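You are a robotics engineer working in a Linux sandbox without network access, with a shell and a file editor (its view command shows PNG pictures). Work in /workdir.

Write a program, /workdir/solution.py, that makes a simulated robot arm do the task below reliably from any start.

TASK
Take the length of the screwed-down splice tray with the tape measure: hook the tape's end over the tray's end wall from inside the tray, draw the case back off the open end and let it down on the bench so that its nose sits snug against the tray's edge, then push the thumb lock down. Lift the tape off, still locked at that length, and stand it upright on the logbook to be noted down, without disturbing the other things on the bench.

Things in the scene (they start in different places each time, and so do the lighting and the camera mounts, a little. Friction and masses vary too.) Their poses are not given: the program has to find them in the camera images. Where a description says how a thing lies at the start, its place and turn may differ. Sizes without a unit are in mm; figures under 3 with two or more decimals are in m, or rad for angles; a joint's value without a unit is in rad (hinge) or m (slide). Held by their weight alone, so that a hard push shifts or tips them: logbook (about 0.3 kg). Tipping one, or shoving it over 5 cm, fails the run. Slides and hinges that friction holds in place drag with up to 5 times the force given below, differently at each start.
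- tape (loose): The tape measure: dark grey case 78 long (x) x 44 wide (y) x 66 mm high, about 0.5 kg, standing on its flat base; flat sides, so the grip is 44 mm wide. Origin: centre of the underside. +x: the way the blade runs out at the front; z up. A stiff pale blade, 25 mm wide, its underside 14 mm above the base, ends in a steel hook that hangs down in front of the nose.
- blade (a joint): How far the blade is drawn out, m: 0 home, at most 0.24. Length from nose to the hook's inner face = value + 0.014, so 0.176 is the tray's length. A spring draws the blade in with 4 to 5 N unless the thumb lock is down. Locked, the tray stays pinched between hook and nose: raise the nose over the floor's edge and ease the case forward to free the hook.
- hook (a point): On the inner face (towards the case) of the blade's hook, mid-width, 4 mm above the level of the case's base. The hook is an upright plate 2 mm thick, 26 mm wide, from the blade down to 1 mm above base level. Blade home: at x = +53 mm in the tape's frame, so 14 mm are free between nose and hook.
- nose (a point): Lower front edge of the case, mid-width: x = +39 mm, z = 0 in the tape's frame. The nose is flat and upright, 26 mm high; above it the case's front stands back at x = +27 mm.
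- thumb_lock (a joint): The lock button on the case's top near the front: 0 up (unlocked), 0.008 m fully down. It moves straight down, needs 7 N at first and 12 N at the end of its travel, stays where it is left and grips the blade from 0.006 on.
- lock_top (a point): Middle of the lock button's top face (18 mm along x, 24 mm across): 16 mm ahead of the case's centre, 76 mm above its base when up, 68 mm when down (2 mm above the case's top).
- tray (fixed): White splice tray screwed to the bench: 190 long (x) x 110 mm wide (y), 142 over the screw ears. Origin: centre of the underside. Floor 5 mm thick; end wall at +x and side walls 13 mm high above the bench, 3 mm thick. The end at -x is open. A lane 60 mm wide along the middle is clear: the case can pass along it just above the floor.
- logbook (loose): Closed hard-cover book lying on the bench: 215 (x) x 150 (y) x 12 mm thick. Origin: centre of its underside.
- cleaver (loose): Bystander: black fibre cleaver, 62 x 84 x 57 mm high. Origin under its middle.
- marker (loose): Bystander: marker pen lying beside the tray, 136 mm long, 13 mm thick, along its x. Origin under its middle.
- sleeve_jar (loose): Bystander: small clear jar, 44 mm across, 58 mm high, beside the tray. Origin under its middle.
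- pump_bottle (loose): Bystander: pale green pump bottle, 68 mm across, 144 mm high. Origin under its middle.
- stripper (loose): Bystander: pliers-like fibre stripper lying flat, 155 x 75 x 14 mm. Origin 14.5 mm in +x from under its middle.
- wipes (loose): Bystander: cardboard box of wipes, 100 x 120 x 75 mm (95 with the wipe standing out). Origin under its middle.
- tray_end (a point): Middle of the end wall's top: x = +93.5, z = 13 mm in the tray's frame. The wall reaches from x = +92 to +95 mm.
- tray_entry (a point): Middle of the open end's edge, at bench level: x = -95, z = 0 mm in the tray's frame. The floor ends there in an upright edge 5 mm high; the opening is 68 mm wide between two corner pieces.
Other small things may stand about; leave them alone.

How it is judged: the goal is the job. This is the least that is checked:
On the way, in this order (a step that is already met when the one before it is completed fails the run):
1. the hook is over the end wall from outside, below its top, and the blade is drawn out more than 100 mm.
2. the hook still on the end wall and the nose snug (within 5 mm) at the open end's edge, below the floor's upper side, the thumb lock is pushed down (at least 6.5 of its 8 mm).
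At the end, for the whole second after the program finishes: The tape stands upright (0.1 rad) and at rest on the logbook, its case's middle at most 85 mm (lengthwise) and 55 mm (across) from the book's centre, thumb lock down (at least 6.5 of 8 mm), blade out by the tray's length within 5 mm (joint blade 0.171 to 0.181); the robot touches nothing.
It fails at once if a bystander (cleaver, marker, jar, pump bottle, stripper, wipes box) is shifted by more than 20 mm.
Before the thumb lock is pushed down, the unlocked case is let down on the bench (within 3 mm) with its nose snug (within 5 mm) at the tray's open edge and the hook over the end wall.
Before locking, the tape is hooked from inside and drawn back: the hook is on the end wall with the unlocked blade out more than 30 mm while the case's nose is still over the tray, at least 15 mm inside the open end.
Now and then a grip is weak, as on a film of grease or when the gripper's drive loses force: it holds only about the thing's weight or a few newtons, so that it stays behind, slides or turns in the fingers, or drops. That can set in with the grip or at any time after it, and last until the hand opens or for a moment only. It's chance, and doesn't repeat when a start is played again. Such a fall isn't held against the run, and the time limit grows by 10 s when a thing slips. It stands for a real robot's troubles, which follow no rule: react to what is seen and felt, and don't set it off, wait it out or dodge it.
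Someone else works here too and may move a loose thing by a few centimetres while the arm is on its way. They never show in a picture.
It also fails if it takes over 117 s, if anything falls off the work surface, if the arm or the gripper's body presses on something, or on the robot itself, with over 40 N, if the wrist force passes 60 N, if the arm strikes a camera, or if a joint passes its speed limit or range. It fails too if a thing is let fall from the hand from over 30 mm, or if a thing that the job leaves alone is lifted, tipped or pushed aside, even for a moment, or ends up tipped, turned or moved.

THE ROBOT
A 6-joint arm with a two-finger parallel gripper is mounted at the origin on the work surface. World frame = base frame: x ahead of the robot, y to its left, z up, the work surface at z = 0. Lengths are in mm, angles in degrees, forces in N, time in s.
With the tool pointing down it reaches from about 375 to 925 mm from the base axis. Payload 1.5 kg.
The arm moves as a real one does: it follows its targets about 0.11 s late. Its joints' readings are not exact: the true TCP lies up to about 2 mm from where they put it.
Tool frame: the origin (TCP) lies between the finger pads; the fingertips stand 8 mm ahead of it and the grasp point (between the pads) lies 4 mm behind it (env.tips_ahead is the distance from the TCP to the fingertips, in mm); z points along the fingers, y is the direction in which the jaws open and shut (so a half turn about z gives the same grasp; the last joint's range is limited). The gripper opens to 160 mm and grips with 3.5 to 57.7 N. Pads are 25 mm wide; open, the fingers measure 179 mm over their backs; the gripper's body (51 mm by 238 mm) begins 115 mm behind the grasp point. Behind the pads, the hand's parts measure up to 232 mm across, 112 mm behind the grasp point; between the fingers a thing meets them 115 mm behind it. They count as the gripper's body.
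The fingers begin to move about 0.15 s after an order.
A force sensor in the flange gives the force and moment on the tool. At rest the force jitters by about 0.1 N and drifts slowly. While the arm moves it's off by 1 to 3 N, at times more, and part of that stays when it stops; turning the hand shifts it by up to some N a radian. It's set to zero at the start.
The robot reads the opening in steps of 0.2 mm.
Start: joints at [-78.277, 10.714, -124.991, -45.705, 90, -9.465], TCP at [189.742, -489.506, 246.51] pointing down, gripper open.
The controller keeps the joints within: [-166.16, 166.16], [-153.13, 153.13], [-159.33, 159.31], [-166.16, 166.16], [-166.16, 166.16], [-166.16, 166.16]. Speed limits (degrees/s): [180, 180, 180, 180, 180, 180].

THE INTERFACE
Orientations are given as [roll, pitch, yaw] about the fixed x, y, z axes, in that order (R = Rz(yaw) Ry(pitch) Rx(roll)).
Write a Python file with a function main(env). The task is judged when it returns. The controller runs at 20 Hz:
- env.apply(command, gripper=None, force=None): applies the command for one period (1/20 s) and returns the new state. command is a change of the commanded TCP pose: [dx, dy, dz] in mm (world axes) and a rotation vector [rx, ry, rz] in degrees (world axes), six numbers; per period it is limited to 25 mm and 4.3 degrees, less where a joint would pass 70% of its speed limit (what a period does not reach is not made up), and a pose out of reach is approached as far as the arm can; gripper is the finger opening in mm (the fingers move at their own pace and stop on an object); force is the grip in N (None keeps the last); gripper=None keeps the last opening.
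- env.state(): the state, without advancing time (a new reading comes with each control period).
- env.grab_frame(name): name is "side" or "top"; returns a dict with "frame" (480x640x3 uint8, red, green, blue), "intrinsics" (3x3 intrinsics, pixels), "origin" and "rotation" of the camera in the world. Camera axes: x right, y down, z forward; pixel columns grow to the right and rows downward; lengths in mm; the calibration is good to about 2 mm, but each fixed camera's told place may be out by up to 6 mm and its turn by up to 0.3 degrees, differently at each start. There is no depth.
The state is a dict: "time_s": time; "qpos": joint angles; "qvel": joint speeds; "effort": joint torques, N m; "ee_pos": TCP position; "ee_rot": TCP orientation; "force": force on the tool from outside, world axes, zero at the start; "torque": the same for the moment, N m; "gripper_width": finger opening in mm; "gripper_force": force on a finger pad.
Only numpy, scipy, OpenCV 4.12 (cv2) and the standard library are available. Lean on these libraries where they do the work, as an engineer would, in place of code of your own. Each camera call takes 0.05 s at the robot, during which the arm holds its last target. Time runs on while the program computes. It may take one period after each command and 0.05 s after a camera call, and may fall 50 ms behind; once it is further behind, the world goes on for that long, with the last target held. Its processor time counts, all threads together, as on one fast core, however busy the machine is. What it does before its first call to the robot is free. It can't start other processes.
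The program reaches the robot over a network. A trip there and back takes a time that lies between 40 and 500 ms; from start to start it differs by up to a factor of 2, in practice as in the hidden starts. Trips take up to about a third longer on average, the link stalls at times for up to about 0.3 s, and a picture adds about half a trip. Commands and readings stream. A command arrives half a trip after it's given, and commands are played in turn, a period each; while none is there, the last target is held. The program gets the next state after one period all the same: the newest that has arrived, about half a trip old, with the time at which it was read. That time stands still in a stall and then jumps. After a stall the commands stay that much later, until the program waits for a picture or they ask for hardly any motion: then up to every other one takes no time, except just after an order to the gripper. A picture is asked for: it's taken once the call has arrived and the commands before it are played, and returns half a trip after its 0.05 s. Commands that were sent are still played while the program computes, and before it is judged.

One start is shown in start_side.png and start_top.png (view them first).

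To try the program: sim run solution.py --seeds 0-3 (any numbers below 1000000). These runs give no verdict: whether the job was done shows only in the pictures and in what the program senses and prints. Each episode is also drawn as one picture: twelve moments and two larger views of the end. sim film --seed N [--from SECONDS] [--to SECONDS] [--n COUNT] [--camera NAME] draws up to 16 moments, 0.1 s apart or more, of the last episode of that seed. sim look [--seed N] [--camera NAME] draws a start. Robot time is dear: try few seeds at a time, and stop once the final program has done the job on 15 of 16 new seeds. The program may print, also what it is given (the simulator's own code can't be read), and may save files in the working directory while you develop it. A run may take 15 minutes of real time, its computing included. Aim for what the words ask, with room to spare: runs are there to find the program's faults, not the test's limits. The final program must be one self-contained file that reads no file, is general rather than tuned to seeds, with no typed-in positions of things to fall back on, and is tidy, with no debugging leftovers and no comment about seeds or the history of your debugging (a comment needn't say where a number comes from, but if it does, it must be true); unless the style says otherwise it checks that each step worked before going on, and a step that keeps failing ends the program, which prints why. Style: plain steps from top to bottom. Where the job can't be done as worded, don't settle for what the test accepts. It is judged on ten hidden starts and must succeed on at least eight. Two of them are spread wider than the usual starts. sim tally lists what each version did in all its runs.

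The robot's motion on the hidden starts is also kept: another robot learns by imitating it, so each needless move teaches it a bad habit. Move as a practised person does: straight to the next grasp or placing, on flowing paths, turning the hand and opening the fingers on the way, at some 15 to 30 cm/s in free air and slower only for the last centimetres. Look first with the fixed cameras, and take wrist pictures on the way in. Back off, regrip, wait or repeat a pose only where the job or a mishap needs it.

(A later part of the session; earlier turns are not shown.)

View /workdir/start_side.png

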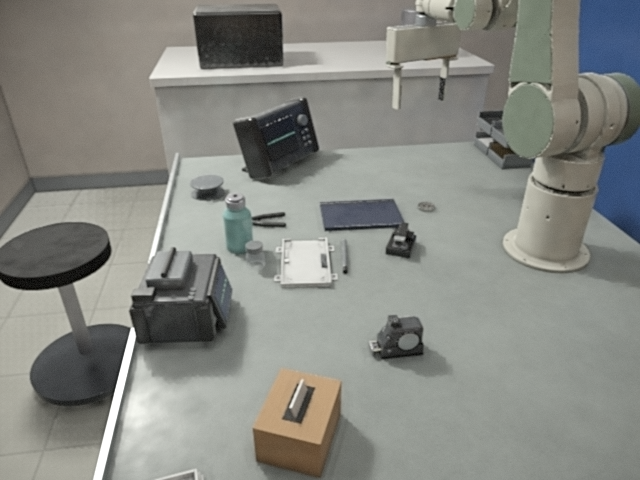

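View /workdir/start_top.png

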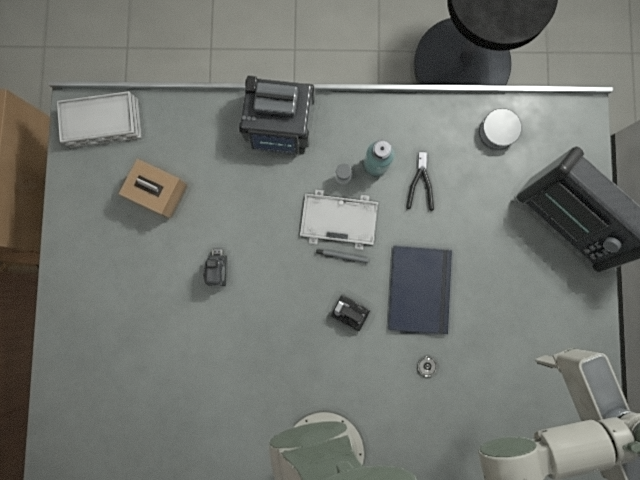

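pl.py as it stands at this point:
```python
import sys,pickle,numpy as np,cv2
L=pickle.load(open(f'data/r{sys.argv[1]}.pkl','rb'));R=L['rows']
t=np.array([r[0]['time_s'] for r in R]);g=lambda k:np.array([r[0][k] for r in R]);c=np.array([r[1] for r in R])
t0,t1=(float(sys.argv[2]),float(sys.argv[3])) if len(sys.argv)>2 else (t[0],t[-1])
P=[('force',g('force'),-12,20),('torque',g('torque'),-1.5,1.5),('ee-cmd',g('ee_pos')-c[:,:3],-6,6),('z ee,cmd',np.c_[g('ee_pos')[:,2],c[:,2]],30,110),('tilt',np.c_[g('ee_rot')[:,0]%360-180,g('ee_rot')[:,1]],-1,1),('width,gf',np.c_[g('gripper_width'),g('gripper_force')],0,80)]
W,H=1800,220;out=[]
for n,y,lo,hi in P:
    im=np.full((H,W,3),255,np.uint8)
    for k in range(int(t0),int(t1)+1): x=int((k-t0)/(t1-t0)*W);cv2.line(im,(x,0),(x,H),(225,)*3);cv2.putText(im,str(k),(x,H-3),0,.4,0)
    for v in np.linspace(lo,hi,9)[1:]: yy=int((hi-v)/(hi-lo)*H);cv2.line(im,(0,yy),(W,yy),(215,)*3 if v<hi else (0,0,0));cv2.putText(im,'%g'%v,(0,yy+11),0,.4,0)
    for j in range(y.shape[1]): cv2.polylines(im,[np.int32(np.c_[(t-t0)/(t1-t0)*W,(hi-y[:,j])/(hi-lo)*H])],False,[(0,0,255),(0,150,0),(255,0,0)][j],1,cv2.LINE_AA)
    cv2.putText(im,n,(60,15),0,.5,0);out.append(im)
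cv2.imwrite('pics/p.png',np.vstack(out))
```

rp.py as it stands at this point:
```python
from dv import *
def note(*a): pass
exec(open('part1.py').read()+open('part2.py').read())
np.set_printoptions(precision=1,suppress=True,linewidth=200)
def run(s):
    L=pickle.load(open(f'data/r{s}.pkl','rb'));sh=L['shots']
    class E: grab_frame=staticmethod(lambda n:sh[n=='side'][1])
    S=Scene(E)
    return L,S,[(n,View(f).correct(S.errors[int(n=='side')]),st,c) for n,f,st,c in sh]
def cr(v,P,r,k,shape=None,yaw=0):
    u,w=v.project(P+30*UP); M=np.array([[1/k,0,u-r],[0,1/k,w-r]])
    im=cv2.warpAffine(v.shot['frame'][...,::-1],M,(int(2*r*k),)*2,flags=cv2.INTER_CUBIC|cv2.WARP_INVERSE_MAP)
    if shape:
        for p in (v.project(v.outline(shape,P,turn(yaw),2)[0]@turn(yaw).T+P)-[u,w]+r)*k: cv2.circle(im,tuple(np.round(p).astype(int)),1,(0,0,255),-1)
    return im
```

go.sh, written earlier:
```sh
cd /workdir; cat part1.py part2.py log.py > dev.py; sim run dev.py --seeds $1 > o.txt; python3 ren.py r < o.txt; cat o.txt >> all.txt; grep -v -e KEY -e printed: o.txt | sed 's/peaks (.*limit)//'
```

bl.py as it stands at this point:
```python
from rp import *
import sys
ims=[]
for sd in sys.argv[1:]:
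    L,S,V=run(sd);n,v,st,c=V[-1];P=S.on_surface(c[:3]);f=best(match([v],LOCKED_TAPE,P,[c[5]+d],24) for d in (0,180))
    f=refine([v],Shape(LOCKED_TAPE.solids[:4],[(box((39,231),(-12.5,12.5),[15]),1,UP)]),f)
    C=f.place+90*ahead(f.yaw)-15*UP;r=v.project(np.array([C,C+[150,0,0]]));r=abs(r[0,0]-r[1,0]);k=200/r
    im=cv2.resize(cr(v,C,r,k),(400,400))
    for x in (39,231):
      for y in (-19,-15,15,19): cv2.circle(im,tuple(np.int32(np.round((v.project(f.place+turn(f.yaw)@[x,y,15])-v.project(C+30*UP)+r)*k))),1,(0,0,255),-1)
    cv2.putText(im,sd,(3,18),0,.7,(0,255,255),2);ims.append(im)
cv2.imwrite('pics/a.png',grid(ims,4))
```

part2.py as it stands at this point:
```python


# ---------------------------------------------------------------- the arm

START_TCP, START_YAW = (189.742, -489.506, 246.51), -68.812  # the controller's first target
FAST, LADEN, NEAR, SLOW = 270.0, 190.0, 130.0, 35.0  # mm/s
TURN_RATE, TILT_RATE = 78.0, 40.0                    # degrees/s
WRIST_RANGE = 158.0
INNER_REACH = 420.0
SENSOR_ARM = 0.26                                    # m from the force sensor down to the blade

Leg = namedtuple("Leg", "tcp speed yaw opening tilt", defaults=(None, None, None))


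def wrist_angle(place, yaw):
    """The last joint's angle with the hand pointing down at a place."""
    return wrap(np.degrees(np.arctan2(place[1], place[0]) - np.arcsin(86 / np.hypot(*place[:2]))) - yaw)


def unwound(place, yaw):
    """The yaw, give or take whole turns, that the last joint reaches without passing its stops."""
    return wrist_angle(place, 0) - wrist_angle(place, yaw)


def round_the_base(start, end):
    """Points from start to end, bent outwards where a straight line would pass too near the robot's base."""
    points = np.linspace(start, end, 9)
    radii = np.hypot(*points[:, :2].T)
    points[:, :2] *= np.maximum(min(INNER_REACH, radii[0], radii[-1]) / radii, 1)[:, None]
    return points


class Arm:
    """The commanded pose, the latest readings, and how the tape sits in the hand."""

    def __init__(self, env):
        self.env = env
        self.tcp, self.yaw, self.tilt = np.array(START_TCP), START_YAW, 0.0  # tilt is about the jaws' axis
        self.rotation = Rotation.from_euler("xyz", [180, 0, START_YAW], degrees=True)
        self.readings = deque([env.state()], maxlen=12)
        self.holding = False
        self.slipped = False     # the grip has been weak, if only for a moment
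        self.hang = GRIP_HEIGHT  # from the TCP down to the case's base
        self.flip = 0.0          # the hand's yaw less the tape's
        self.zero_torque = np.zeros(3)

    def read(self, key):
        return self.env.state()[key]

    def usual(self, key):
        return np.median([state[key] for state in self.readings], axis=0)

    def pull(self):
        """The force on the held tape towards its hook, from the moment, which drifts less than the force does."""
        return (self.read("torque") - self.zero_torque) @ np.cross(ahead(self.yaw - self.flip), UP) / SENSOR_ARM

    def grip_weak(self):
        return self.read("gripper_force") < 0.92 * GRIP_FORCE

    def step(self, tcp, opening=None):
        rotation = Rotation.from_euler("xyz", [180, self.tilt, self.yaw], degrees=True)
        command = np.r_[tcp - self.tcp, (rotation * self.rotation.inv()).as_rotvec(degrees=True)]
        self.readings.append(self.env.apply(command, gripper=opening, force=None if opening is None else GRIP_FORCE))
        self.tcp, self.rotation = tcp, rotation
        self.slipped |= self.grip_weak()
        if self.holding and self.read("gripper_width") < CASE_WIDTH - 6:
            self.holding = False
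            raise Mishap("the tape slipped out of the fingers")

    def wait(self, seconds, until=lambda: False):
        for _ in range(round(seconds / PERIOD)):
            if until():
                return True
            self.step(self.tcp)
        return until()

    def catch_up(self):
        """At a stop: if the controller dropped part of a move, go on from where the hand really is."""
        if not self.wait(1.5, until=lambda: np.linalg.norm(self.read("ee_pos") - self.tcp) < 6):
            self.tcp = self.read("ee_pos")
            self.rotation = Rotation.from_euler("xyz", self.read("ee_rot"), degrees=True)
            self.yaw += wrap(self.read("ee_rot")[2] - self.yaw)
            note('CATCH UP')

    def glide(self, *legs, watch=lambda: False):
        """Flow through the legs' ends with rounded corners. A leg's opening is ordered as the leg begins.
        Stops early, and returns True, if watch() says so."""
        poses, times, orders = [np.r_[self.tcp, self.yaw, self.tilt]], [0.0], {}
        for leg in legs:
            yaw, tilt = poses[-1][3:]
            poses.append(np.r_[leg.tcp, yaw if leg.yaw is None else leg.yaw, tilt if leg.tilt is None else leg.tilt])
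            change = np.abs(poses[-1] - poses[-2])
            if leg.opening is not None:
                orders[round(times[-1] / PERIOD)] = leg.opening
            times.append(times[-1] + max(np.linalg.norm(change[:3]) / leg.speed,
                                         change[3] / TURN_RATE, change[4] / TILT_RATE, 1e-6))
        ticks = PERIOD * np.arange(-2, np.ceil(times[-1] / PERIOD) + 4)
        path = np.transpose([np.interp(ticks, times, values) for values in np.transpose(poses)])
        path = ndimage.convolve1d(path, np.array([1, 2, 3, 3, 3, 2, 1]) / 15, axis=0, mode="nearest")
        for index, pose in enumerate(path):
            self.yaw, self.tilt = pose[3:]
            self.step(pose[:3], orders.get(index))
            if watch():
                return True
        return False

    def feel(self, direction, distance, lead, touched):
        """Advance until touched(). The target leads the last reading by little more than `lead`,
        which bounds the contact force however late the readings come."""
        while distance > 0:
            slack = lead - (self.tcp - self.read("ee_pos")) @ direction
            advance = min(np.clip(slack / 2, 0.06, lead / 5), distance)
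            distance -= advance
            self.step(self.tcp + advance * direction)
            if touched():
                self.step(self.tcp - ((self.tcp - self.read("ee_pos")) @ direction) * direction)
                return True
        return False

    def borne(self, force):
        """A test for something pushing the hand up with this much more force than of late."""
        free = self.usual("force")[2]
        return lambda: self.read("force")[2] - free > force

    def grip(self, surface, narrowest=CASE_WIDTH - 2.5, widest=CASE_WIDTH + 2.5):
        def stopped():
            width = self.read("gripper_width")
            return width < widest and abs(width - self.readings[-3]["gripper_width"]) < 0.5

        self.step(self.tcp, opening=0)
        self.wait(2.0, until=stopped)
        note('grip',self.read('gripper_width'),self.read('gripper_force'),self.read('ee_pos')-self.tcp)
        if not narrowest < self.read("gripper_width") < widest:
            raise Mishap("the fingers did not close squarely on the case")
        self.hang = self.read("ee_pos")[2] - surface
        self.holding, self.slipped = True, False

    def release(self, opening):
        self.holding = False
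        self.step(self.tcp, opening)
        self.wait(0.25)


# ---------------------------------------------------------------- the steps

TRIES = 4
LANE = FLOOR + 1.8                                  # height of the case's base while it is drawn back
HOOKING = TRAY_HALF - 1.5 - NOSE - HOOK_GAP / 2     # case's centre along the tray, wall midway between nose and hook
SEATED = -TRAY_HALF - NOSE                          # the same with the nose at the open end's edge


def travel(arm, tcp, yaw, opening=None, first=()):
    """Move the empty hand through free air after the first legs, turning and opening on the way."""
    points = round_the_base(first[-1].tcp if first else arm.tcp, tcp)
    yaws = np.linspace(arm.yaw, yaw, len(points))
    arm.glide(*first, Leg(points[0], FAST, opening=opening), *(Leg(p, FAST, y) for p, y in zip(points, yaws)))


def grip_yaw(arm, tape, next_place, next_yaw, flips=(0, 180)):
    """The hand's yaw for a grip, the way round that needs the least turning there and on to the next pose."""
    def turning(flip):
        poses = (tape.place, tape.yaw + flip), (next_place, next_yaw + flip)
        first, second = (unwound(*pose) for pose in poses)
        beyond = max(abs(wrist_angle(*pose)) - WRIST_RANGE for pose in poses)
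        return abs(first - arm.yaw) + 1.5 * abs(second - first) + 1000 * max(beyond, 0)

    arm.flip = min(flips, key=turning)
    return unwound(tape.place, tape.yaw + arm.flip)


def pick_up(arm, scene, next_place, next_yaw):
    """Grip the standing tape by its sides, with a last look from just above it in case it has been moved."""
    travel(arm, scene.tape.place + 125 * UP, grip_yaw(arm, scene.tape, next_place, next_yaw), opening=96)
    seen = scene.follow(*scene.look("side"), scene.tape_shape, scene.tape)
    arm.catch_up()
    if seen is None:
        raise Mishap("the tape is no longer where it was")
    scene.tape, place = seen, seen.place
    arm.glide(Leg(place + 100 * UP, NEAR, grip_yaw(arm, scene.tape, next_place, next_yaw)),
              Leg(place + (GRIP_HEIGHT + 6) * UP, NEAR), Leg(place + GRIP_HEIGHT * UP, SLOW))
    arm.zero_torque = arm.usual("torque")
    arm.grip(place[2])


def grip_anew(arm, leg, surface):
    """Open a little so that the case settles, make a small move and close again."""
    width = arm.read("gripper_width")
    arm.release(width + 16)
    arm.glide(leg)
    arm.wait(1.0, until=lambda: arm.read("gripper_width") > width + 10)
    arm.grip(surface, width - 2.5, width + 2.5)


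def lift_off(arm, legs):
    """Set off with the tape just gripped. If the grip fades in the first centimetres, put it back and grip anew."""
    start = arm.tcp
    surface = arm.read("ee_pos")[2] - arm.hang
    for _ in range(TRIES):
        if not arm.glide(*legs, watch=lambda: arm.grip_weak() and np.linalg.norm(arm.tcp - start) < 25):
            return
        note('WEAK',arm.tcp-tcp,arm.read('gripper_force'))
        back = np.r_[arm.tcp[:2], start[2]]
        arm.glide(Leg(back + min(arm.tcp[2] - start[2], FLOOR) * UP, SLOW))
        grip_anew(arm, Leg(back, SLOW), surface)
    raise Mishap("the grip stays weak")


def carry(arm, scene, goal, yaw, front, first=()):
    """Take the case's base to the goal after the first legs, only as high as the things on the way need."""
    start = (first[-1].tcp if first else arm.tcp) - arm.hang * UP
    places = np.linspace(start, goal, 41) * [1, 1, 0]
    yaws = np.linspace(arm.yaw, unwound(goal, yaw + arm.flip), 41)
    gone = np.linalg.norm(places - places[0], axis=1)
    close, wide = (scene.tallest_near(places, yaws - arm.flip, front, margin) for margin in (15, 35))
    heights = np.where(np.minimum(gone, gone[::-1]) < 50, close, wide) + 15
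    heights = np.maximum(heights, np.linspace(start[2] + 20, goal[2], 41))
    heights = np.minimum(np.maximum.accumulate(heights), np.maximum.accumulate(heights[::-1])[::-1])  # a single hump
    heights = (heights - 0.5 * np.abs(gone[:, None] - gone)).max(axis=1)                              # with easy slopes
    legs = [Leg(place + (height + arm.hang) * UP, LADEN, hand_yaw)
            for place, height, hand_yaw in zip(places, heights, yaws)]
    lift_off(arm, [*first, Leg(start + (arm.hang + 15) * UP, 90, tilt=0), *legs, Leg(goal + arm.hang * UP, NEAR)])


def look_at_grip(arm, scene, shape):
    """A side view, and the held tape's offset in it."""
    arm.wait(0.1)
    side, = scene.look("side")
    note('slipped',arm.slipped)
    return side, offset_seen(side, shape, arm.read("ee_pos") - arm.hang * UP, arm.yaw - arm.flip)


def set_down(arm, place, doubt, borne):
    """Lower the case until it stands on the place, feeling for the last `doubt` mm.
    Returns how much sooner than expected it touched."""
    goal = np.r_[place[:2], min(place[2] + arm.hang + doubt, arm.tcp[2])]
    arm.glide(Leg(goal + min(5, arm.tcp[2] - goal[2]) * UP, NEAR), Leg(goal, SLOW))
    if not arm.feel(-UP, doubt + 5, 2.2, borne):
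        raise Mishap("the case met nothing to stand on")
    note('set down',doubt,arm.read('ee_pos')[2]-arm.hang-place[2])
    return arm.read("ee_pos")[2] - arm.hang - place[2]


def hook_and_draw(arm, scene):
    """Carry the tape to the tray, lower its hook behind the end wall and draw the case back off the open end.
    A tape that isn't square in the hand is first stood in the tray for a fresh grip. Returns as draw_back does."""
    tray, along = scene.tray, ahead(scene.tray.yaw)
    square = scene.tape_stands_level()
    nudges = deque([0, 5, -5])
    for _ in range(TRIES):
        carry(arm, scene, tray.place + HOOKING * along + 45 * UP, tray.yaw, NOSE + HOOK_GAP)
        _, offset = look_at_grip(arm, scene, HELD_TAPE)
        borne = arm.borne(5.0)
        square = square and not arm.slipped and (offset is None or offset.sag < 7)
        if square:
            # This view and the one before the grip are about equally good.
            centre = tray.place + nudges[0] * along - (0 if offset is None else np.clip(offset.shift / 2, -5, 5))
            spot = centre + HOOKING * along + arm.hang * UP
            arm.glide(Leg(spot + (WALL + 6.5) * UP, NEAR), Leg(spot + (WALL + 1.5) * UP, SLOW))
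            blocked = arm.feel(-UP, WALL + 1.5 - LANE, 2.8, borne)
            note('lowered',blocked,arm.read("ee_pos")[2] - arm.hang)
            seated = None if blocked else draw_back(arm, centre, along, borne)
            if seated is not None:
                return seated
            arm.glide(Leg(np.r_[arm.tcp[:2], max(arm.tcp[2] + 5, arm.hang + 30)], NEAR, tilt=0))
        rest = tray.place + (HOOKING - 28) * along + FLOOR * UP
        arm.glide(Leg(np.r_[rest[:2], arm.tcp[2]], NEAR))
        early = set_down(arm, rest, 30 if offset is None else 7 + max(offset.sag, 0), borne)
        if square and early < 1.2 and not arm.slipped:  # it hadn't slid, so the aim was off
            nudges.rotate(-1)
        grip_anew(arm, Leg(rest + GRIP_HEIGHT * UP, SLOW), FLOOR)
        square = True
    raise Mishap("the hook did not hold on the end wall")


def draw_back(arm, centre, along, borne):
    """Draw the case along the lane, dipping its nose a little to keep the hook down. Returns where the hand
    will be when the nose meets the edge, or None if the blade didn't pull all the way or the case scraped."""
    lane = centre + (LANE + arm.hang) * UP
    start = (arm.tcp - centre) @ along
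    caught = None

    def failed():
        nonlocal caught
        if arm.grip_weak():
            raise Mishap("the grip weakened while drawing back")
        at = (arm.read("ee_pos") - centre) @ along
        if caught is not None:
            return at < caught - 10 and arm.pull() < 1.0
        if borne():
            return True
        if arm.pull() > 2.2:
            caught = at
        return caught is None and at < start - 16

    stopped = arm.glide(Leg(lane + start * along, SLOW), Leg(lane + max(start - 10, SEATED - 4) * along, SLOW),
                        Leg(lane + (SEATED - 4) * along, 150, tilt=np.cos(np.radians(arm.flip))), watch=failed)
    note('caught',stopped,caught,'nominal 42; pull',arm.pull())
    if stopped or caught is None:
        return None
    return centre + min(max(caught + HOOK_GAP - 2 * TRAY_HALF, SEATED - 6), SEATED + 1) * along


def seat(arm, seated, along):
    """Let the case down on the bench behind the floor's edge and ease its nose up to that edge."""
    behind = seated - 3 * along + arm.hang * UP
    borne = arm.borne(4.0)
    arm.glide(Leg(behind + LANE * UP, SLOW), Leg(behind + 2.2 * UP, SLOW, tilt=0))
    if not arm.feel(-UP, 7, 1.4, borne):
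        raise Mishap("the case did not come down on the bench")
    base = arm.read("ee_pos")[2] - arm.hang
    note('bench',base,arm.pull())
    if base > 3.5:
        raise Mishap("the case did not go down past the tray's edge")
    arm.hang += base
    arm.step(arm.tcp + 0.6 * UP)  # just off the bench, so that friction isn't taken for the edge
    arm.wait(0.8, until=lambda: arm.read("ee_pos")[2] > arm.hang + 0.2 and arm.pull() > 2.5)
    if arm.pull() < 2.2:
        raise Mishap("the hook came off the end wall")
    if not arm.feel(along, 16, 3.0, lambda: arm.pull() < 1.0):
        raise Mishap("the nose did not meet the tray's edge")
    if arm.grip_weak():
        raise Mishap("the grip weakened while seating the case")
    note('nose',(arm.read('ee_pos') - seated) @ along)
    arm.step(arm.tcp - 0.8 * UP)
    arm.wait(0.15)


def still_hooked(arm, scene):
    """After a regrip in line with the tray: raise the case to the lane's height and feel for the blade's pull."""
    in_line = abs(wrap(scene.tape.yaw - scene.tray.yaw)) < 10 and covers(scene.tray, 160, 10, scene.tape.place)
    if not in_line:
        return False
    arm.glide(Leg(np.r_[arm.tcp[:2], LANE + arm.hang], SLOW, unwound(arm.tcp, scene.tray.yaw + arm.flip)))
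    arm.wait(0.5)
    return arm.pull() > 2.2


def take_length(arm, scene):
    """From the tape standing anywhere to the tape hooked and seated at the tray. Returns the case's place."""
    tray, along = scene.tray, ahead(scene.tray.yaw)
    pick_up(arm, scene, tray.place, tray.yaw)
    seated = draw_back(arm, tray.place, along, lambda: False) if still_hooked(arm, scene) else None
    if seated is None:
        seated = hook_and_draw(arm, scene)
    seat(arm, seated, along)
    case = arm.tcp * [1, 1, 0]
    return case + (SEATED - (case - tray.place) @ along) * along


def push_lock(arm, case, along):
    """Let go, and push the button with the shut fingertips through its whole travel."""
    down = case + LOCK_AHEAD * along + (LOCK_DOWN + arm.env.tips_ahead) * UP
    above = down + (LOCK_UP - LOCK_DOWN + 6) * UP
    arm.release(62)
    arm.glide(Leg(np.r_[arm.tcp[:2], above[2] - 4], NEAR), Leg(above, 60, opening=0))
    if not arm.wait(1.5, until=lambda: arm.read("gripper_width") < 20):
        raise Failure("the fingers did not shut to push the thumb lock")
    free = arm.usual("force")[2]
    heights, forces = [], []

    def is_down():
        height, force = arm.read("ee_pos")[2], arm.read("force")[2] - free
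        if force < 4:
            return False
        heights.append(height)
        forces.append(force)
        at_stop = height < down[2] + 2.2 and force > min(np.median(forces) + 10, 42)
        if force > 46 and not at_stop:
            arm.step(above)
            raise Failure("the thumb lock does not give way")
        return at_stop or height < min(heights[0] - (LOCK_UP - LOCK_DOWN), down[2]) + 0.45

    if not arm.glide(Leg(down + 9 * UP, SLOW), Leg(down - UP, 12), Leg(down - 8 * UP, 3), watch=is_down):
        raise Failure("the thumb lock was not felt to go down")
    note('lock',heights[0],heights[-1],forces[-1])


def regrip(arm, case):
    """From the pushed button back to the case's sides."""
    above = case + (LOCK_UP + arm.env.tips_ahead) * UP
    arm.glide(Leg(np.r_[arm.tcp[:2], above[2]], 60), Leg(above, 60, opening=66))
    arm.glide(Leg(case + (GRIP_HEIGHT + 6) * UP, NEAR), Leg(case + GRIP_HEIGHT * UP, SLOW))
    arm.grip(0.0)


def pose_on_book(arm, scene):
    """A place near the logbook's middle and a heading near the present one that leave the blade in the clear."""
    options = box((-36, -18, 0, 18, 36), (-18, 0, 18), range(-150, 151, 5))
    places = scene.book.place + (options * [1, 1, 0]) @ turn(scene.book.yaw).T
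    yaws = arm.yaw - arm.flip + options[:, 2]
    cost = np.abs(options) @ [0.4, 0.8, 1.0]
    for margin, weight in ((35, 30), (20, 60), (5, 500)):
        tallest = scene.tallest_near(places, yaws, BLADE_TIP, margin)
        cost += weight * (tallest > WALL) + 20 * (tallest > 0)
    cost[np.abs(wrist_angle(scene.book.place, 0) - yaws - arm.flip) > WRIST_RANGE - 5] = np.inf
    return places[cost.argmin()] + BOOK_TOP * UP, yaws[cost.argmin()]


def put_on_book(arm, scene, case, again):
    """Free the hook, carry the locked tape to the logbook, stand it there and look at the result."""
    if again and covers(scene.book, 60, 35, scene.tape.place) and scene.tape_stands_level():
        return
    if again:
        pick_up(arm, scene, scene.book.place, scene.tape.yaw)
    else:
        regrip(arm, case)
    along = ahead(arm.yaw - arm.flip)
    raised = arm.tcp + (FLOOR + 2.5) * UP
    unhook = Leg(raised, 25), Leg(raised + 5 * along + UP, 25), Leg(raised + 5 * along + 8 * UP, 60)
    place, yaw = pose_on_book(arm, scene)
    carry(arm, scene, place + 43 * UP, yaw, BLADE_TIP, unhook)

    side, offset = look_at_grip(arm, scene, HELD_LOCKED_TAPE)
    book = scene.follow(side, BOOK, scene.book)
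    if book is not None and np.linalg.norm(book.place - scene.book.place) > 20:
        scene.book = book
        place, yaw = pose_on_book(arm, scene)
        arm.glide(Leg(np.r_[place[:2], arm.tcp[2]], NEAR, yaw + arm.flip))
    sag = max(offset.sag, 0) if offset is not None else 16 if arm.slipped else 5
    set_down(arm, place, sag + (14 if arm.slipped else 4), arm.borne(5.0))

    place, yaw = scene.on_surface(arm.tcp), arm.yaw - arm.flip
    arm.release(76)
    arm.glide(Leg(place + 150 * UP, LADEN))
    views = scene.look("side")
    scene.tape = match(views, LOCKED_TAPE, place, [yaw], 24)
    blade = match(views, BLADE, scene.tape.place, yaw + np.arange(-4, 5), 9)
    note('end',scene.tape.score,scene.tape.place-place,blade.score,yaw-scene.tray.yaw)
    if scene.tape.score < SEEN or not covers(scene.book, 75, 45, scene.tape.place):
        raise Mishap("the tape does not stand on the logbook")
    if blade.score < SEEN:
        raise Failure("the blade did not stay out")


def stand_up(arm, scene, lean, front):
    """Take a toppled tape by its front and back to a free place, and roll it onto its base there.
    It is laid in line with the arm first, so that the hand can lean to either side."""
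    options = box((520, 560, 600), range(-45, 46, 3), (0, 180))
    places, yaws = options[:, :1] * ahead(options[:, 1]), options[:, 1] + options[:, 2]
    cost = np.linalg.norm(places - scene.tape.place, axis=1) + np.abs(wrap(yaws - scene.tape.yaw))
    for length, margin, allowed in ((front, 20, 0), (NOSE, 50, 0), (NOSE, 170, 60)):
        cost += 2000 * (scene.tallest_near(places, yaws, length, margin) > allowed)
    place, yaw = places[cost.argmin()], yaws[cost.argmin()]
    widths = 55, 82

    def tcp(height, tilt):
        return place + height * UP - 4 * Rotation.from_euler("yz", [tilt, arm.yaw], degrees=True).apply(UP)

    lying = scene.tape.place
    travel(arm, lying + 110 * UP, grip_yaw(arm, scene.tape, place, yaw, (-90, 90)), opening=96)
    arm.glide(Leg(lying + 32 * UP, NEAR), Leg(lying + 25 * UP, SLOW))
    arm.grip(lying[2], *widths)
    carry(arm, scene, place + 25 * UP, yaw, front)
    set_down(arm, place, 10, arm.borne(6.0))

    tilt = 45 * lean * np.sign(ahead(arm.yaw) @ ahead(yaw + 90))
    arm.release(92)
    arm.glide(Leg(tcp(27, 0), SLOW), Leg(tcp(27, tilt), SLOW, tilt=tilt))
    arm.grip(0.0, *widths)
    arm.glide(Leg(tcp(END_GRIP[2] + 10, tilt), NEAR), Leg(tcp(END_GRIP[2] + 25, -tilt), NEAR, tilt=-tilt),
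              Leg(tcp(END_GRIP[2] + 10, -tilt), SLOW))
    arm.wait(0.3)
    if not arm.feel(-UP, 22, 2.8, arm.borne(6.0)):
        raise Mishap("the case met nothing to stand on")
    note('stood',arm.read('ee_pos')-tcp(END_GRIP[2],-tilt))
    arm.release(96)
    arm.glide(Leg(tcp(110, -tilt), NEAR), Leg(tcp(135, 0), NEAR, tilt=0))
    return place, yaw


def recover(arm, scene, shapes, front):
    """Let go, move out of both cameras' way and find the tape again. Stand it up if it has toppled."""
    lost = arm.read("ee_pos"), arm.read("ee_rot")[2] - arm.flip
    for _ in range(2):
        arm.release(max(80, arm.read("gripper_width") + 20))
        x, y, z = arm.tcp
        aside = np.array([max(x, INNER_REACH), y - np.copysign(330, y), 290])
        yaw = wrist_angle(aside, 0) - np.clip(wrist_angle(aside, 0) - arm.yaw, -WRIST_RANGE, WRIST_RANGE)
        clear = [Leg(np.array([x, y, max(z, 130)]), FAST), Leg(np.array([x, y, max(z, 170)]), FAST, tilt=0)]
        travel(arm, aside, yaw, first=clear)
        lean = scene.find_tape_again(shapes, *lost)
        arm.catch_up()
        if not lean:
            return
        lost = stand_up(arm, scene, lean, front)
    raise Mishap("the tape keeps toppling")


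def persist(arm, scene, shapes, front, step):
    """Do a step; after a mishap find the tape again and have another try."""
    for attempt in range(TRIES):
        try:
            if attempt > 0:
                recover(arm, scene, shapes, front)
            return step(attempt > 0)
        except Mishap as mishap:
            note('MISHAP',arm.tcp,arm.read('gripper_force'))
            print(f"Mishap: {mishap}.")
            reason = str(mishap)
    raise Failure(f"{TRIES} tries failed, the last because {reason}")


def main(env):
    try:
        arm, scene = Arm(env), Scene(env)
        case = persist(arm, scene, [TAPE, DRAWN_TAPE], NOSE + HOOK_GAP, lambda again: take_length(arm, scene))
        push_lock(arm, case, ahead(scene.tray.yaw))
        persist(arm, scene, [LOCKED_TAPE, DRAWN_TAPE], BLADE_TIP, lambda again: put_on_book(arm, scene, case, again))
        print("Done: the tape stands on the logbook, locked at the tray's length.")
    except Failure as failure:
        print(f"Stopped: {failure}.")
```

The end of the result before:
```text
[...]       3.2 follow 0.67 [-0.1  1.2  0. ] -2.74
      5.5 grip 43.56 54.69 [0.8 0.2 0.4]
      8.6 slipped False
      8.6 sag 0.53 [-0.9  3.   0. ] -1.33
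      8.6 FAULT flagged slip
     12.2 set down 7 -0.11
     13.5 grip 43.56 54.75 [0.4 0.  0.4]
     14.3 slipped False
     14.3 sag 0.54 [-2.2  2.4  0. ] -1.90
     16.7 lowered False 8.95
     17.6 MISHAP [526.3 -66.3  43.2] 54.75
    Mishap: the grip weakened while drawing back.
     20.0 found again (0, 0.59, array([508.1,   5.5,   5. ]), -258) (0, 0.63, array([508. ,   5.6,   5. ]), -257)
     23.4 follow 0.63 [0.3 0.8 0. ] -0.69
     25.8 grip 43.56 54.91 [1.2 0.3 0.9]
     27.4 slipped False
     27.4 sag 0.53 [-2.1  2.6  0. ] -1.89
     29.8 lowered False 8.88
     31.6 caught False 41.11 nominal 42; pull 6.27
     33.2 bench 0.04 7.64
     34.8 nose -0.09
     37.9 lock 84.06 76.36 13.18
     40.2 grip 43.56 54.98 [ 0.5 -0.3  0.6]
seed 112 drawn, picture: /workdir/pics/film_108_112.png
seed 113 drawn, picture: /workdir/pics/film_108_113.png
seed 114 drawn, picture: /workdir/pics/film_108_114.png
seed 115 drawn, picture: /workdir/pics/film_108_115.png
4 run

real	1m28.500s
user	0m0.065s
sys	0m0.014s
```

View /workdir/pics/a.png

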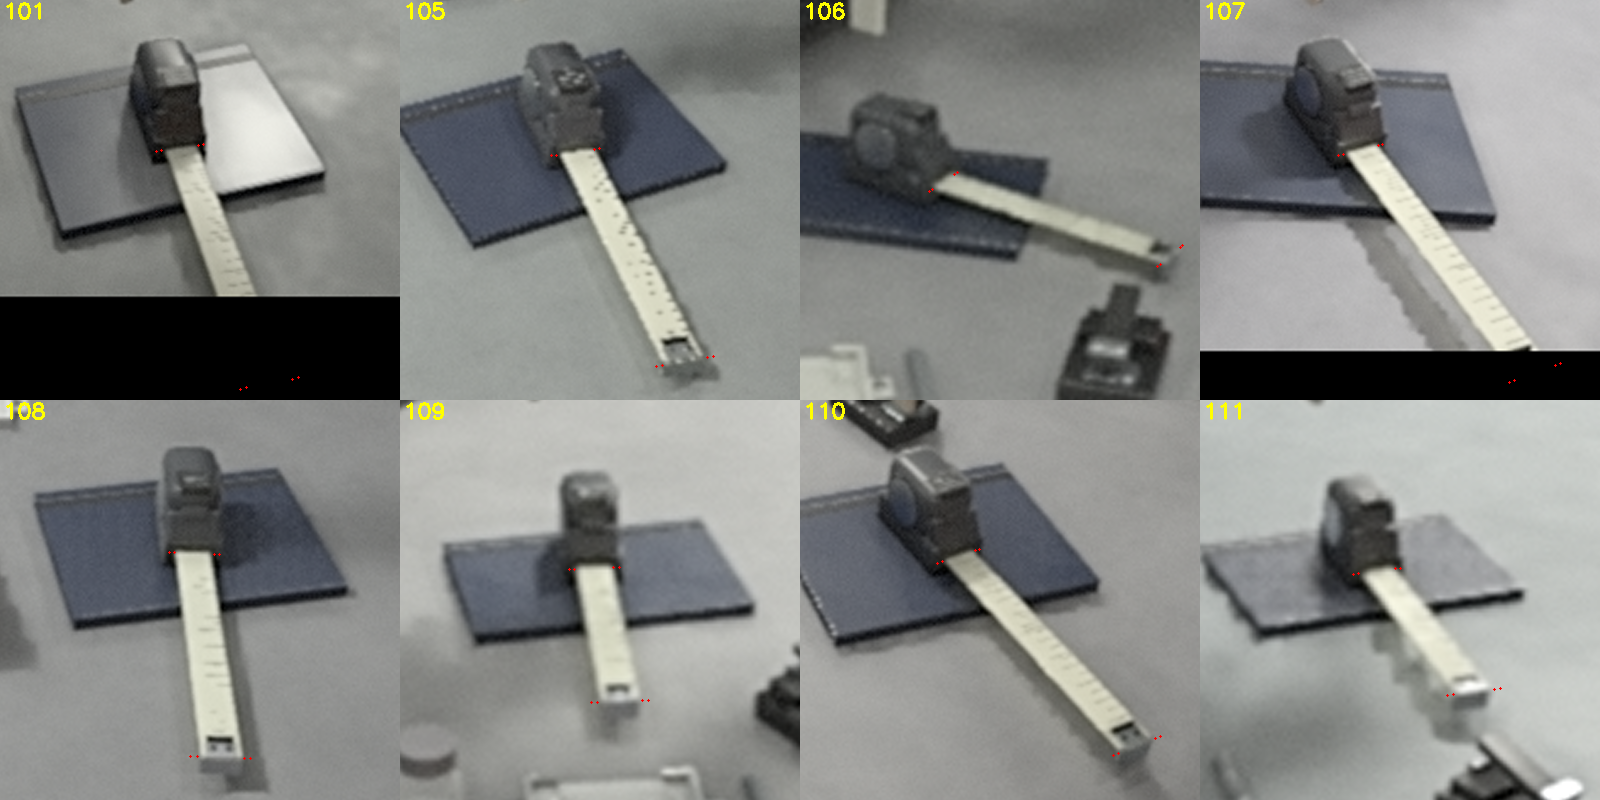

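```bash
cd /workdir; sed -i "s/arm.tcp-tcp,/arm.tcp-start,/" part2.py; python3 pl.py 112 20 41; python3 - <<'E'
from rp import *
L,S,V=run(112);print(S.tray);ims=[]
for n,v,st,c in V[4:10]:
    P=st['ee_pos']-36.5*UP if st['gripper_force']>1 else np.array([568.8,33.6,5]); ims.append(cr(v,P,50,4,HELD_TAPE if st['gripper_force']>1 else TAPE,S.tray.yaw))
cv2.imwrite('pics/a.png',grid(ims,3))
with np.printoptions(precision=2):
 for r in L['rows']:
    s=r[0]
    if 35.7<s['time_s']<36.7: print('%.2f'%s['time_s'],(s['ee_pos']-S.tray.place)@turn(S.tray.yaw),s['ee_rot'],s['force'],s['torque'],'%.2f'%s['gripper_force'])
E
```

View /workdir/pics/p.png

View /workdir/pics/a.png

```text
Fit(score=0.5785872936248779, place=array([579.8,  61.2,   0. ]), yaw=np.float64(70.74257590725954))
35.74 [47.62 -1.33 45.64] [ 179.99   -0.   -109.26] [ 0.5  -0.49 -5.24] [ 0.04  0.02 -0.  ] 54.98
35.79 [47.66 -1.43 45.5 ] [-179.99    0.   -109.26] [ 0.09 -0.55 -5.64] [ 0.04  0.01 -0.01] 54.98
35.83 [47.71 -1.55 45.27] [-179.98    0.01 -109.26] [ 0.76 -1.1  -5.11] [ 0.05 -0.02 -0.01] 54.98
35.89 [47.72 -1.61 44.68] [-179.97    0.01 -109.26] [ 0.68 -0.66 -5.32] [ 0.04 -0.02 -0.  ] 54.98
35.94 [47.66 -1.47 44.01] [ 180.      0.   -109.27] [ 0.82 -1.1  -6.19] [ 0.05 -0.02 -0.  ] 54.98
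35.99 [47.56 -1.22 43.44] [ 179.96   -0.01 -109.26] [ 0.42 -1.41 -6.32] [ 0.05  0.01 -0.  ] 54.98
36.04 [47.55 -1.17 43.29] [ 179.95   -0.02 -109.24] [ 0.05 -0.75 -5.94] [ 0.04  0.04 -0.01] 54.98
36.09 [47.66 -1.48 43.58] [-180.      0.01 -109.21] [ 0.33 -0.67 -5.8 ] [ 0.06  0.03 -0.01] 54.98
36.13 [47.57 -1.91 43.87] [-179.93    0.06 -109.19] [ 0.79 -0.18 -5.92] [ 0.12 -0.04  0.01] 54.98
36.19 [46.36 -2.09 43.8 ] [-179.91    0.05 -109.19] [ 1.38 -0.39 -6.06] [ 0.05 -0.07  0.  ] 54.98
36.23 [44.97 -1.73 43.42] [-179.97    0.02 -109.19] [ 0.73 -0.44 -6.2 ] [ 0.05 -0.02 -0.01] 54.98
36.29 [42.66 -1.19 43.06] [ 179.95    0.   -109.2 ] [ 0.01  0.03 -5.86] [ 0.08  0.03 -0.01] 54.98
36.34 [40.54 -1.03 43.13] [ 179.93    0.08 -109.21] [ 1.11  0.44 -7.04] [ 0.39 -0.27 -0.05] 54.99
36.39 [39.14 -0.92 43.62] [ 179.92    0.38 -109.15] [ 2.33  4.43 -6.6 ] [ 1.14 -0.4  -0.02] 55.00
36.44 [35.26 -1.07 44.05] [ 179.98    0.39 -109.1 ] [ 1.67  5.09 -5.12] [ 1.28 -0.37 -0.02] 55.00
36.49 [30.21 -1.43 44.46] [-179.98    0.48 -109.1 ] [ 2.62  6.03 -4.41] [ 1.58 -0.44 -0.02] 55.00
36.54 [21.27 -2.27 44.57] [-179.81   -0.08 -109.12] [ 0.81  0.24 -4.35] [-0.01 -0.12 -0.  ] 55.00
36.59 [12.28 -2.27 43.99] [-179.88   -0.27 -109.25] [-0.3  -0.58 -2.06] [0.01 0.06 0.01] 55.00
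36.64 [ 5.68 -2.33 44.29] [-179.88   -0.18 -109.24] [ 0.87  0.9  -3.66] [ 0.11 -0.14 -0.  ] 55.00
36.69 [-1.85 -1.82 44.02] [-179.95   -0.17 -109.26] [ 0.01  1.88 -1.85] [ 0.46  0.05 -0.01] 55.00
```

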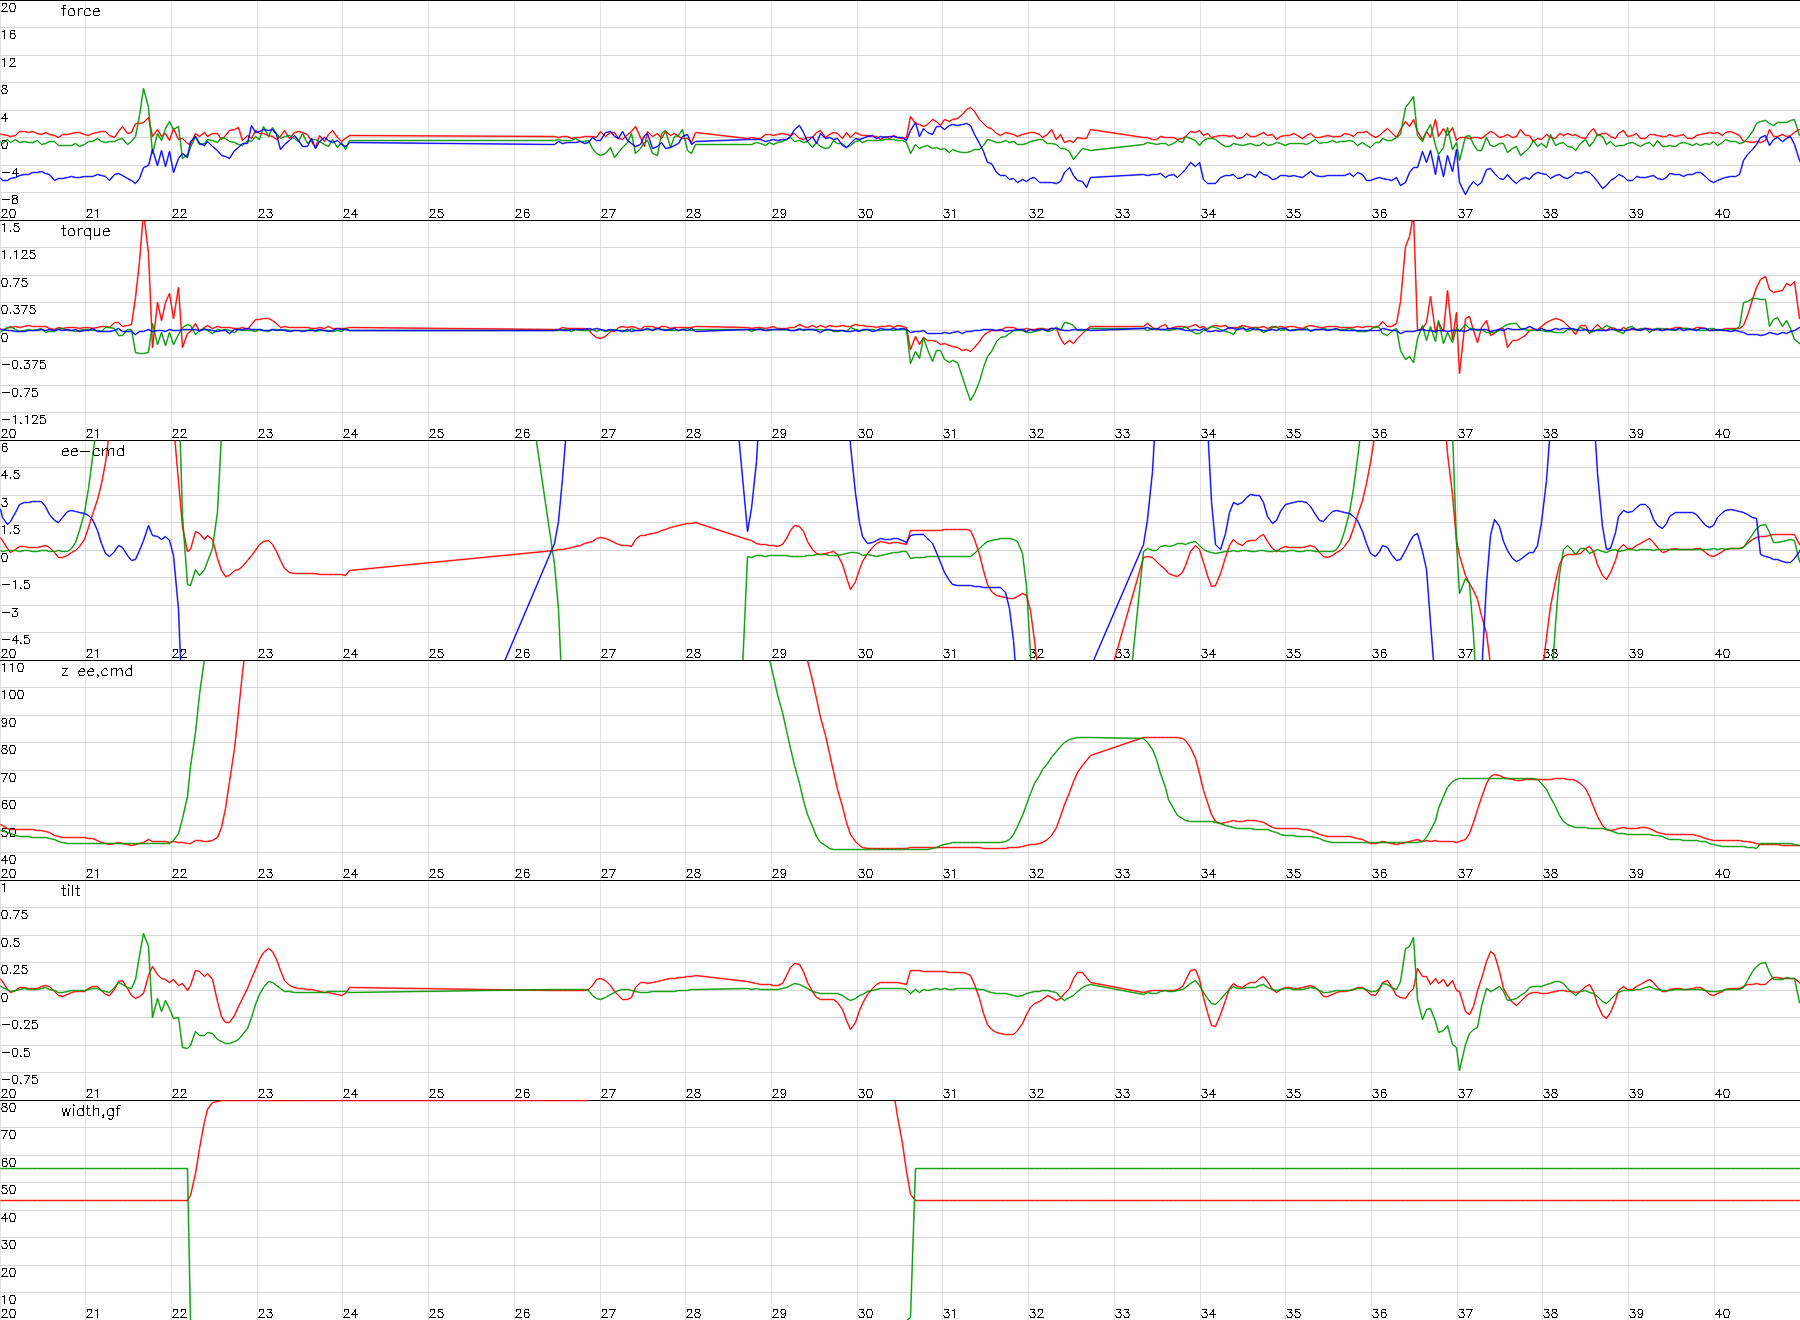

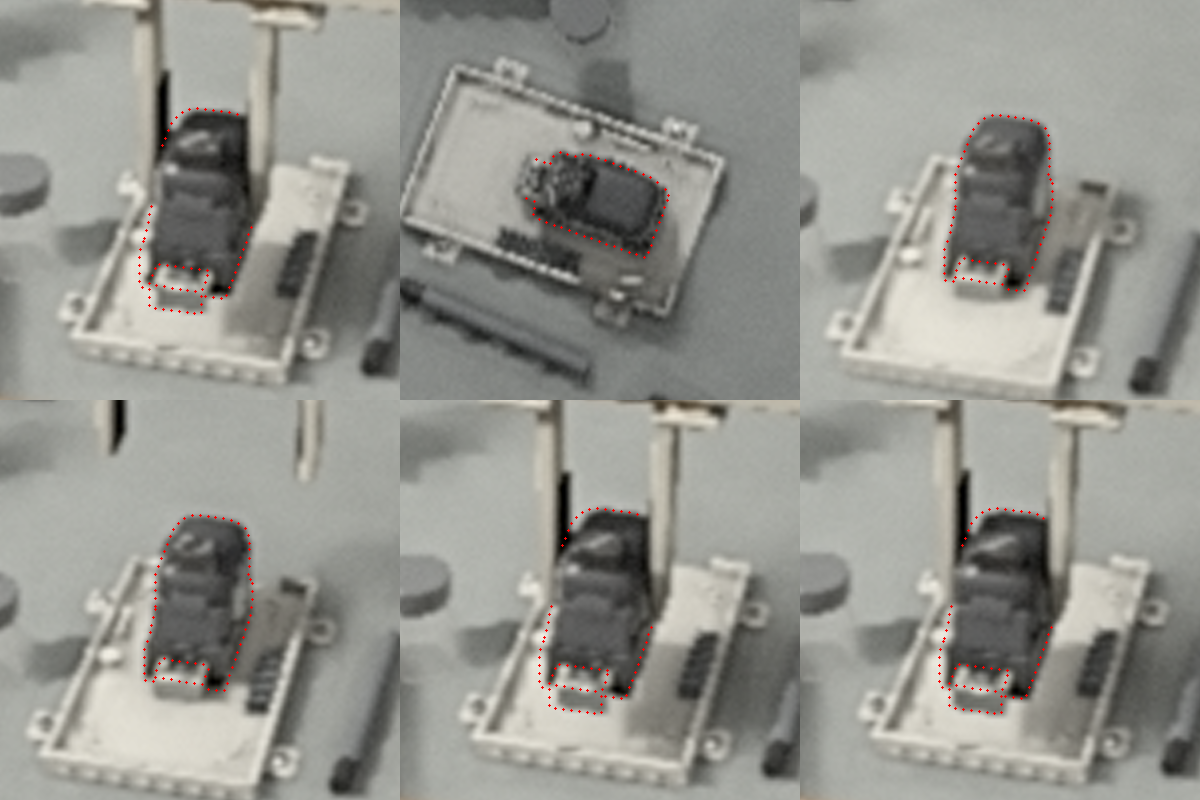

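```bash
cd /workdir; cat > tw.py <<'E'

def main(env):
    arm,scene=Arm(env),Scene(env);T=scene.tape;u=ahead(T.yaw);P=T.place.copy()
    pick_up(arm,scene,P,T.yaw);sg=np.cos(np.radians(arm.flip))
    for z,x in ((36,0),(36,-10),(36,8),(30,0),(30,-10),(24,0),(24,-10),(18,0),(36,0)):
        grip_anew(arm,Leg(P+x*u+z*UP,SLOW),0);g=arm.tcp.copy()
        arm.glide(Leg(g+6*UP,SLOW),Leg(g+6*UP,SLOW,tilt=-7*sg));arm.wait(.7)
        f0=arm.usual('force')[2];arm.zero_torque=arm.read('torque');rec=[]
        def w():
            f=arm.read('force')[2]-f0;rec.append((arm.read('ee_pos')[2]-arm.hang,f,arm.pull()));return f>28 or rec[-1][0]<.8
        arm.feel(-UP,8,2.0,w);r=np.array(rec)
        note('TW',z,x,arm.slipped,*['%.1f:%.0f/%.0f'%tuple(r[np.abs(r[:,0]-h).argmin()]) for h in (4.5,4,3.5,3,2.5,2,1.5,1)])
        arm.release(60);arm.glide(Leg(g,SLOW,tilt=0));arm.wait(.3);arm.grip(0)
E
bash go.sh 112 tw.py | grep -v "  grip"
```

```text
seed 112: ran (83.99 s, 1.02 s of it while the program computed)
  : {'wrist_N': 33.24, 'joint_speed': 0.26}
      5.9 follow 0.62 [0.2 0.3 0. ] 0.13
      8.5 grip 43.56 54.99 [ 1.3 -0.2  0.6]
      9.9 grip 43.56 54.96 [ 0.5 -0.4 -0. ]
     15.5 TW 36 0 False 4.4:0/-0 4.0:2/-1 3.5:12/-4 3.0:21/-7 2.5:21/-4 2.0:23/-4 1.9:23/-3 1.9:23/-3
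     17.4 grip 43.56 54.99 [ 0.1 -0.5 -0.3]
     19.0 grip 43.56 54.99 [0.2 0.1 0.1]
     22.2 TW 36 -10 True 4.4:1/2 4.0:2/2 3.5:2/2 3.1:2/2 2.4:2/2 2.0:2/2 1.6:2/2 1.2:1/2
     24.1 grip 43.56 55.00 [ 0.2 -0.3  0. ]
     26.0 grip 43.56 54.99 [ 0.1 -0.2 -0. ]
     32.0 TW 36 8 False 4.5:5/-1 4.0:15/-5 3.5:20/-6 3.0:21/-4 2.5:21/-3 2.0:22/-2 1.9:22/-2 1.9:22/-2
     33.8 grip 43.56 55.00 [ 0.1 -0.4 -0.2]
     35.5 grip 43.56 55.00 [0.2 0.1 0.1]
     40.9 TW 30 0 False 4.4:-1/-0 3.9:-0/-0 3.5:0/-0 3.0:11/-4 2.5:22/-8 2.0:24/-6 1.7:23/-5 1.7:23/-5
     42.7 grip 43.56 54.99 [-0.2 -0.3 -0.3]
     44.4 grip 43.56 55.00 [0.1 0.1 0. ]
     48.6 TW 30 -10 False 4.5:0/0 4.0:0/-0 3.4:0/-0 2.8:0/-0 2.3:0/-0 2.0:0/-0 1.5:8/-3 1.2:28/-10
     50.4 grip 43.56 54.99 [-0.2 -0.2 -0. ]
     52.1 grip 43.56 54.99 [-0.1 -0.1 -0.1]
     56.8 TW 24 0 False 4.3:-0/0 4.0:-0/0 3.7:0/0 2.8:-0/0 2.5:3/-1 2.0:23/-8 1.5:28/-9 1.5:28/-9
     58.7 grip 43.56 54.99 [ 0.1 -0.1  0.1]
     60.3 grip 43.56 54.99 [0.1 0.1 0. ]
     64.7 TW 24 -10 False 4.5:-0/-0 4.0:0/0 3.3:0/0 2.8:0/0 2.3:0/0 2.0:0/0 1.5:23/-6 1.5:29/-9
     66.5 grip 43.56 54.99 [-0.1 -0.   0. ]
     68.2 grip 43.56 54.99 [-0.1 -0.1 -0.1]
     72.2 TW 18 0 False 4.4:-0/0 4.0:0/0 3.4:1/0 2.9:0/0 2.4:0/0 2.0:13/-5 1.7:28/-10 1.7:28/-10
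     74.0 grip 43.56 54.96 [ 0.1 -0.4 -0. ]
     75.9 grip 43.56 54.94 [ 0.  -0.1 -0. ]
     80.5 TW 36 0 False 4.7:0/0 4.0:0/0 3.6:1/0 2.9:1/0 2.4:0/0 2.0:0/0 1.5:18/-6 1.2:28/-9
     82.3 grip 43.56 54.99 [-0.  -0.1  0. ]
seed 112 drawn, picture: /workdir/pics/film_109_112.png
1 run
```

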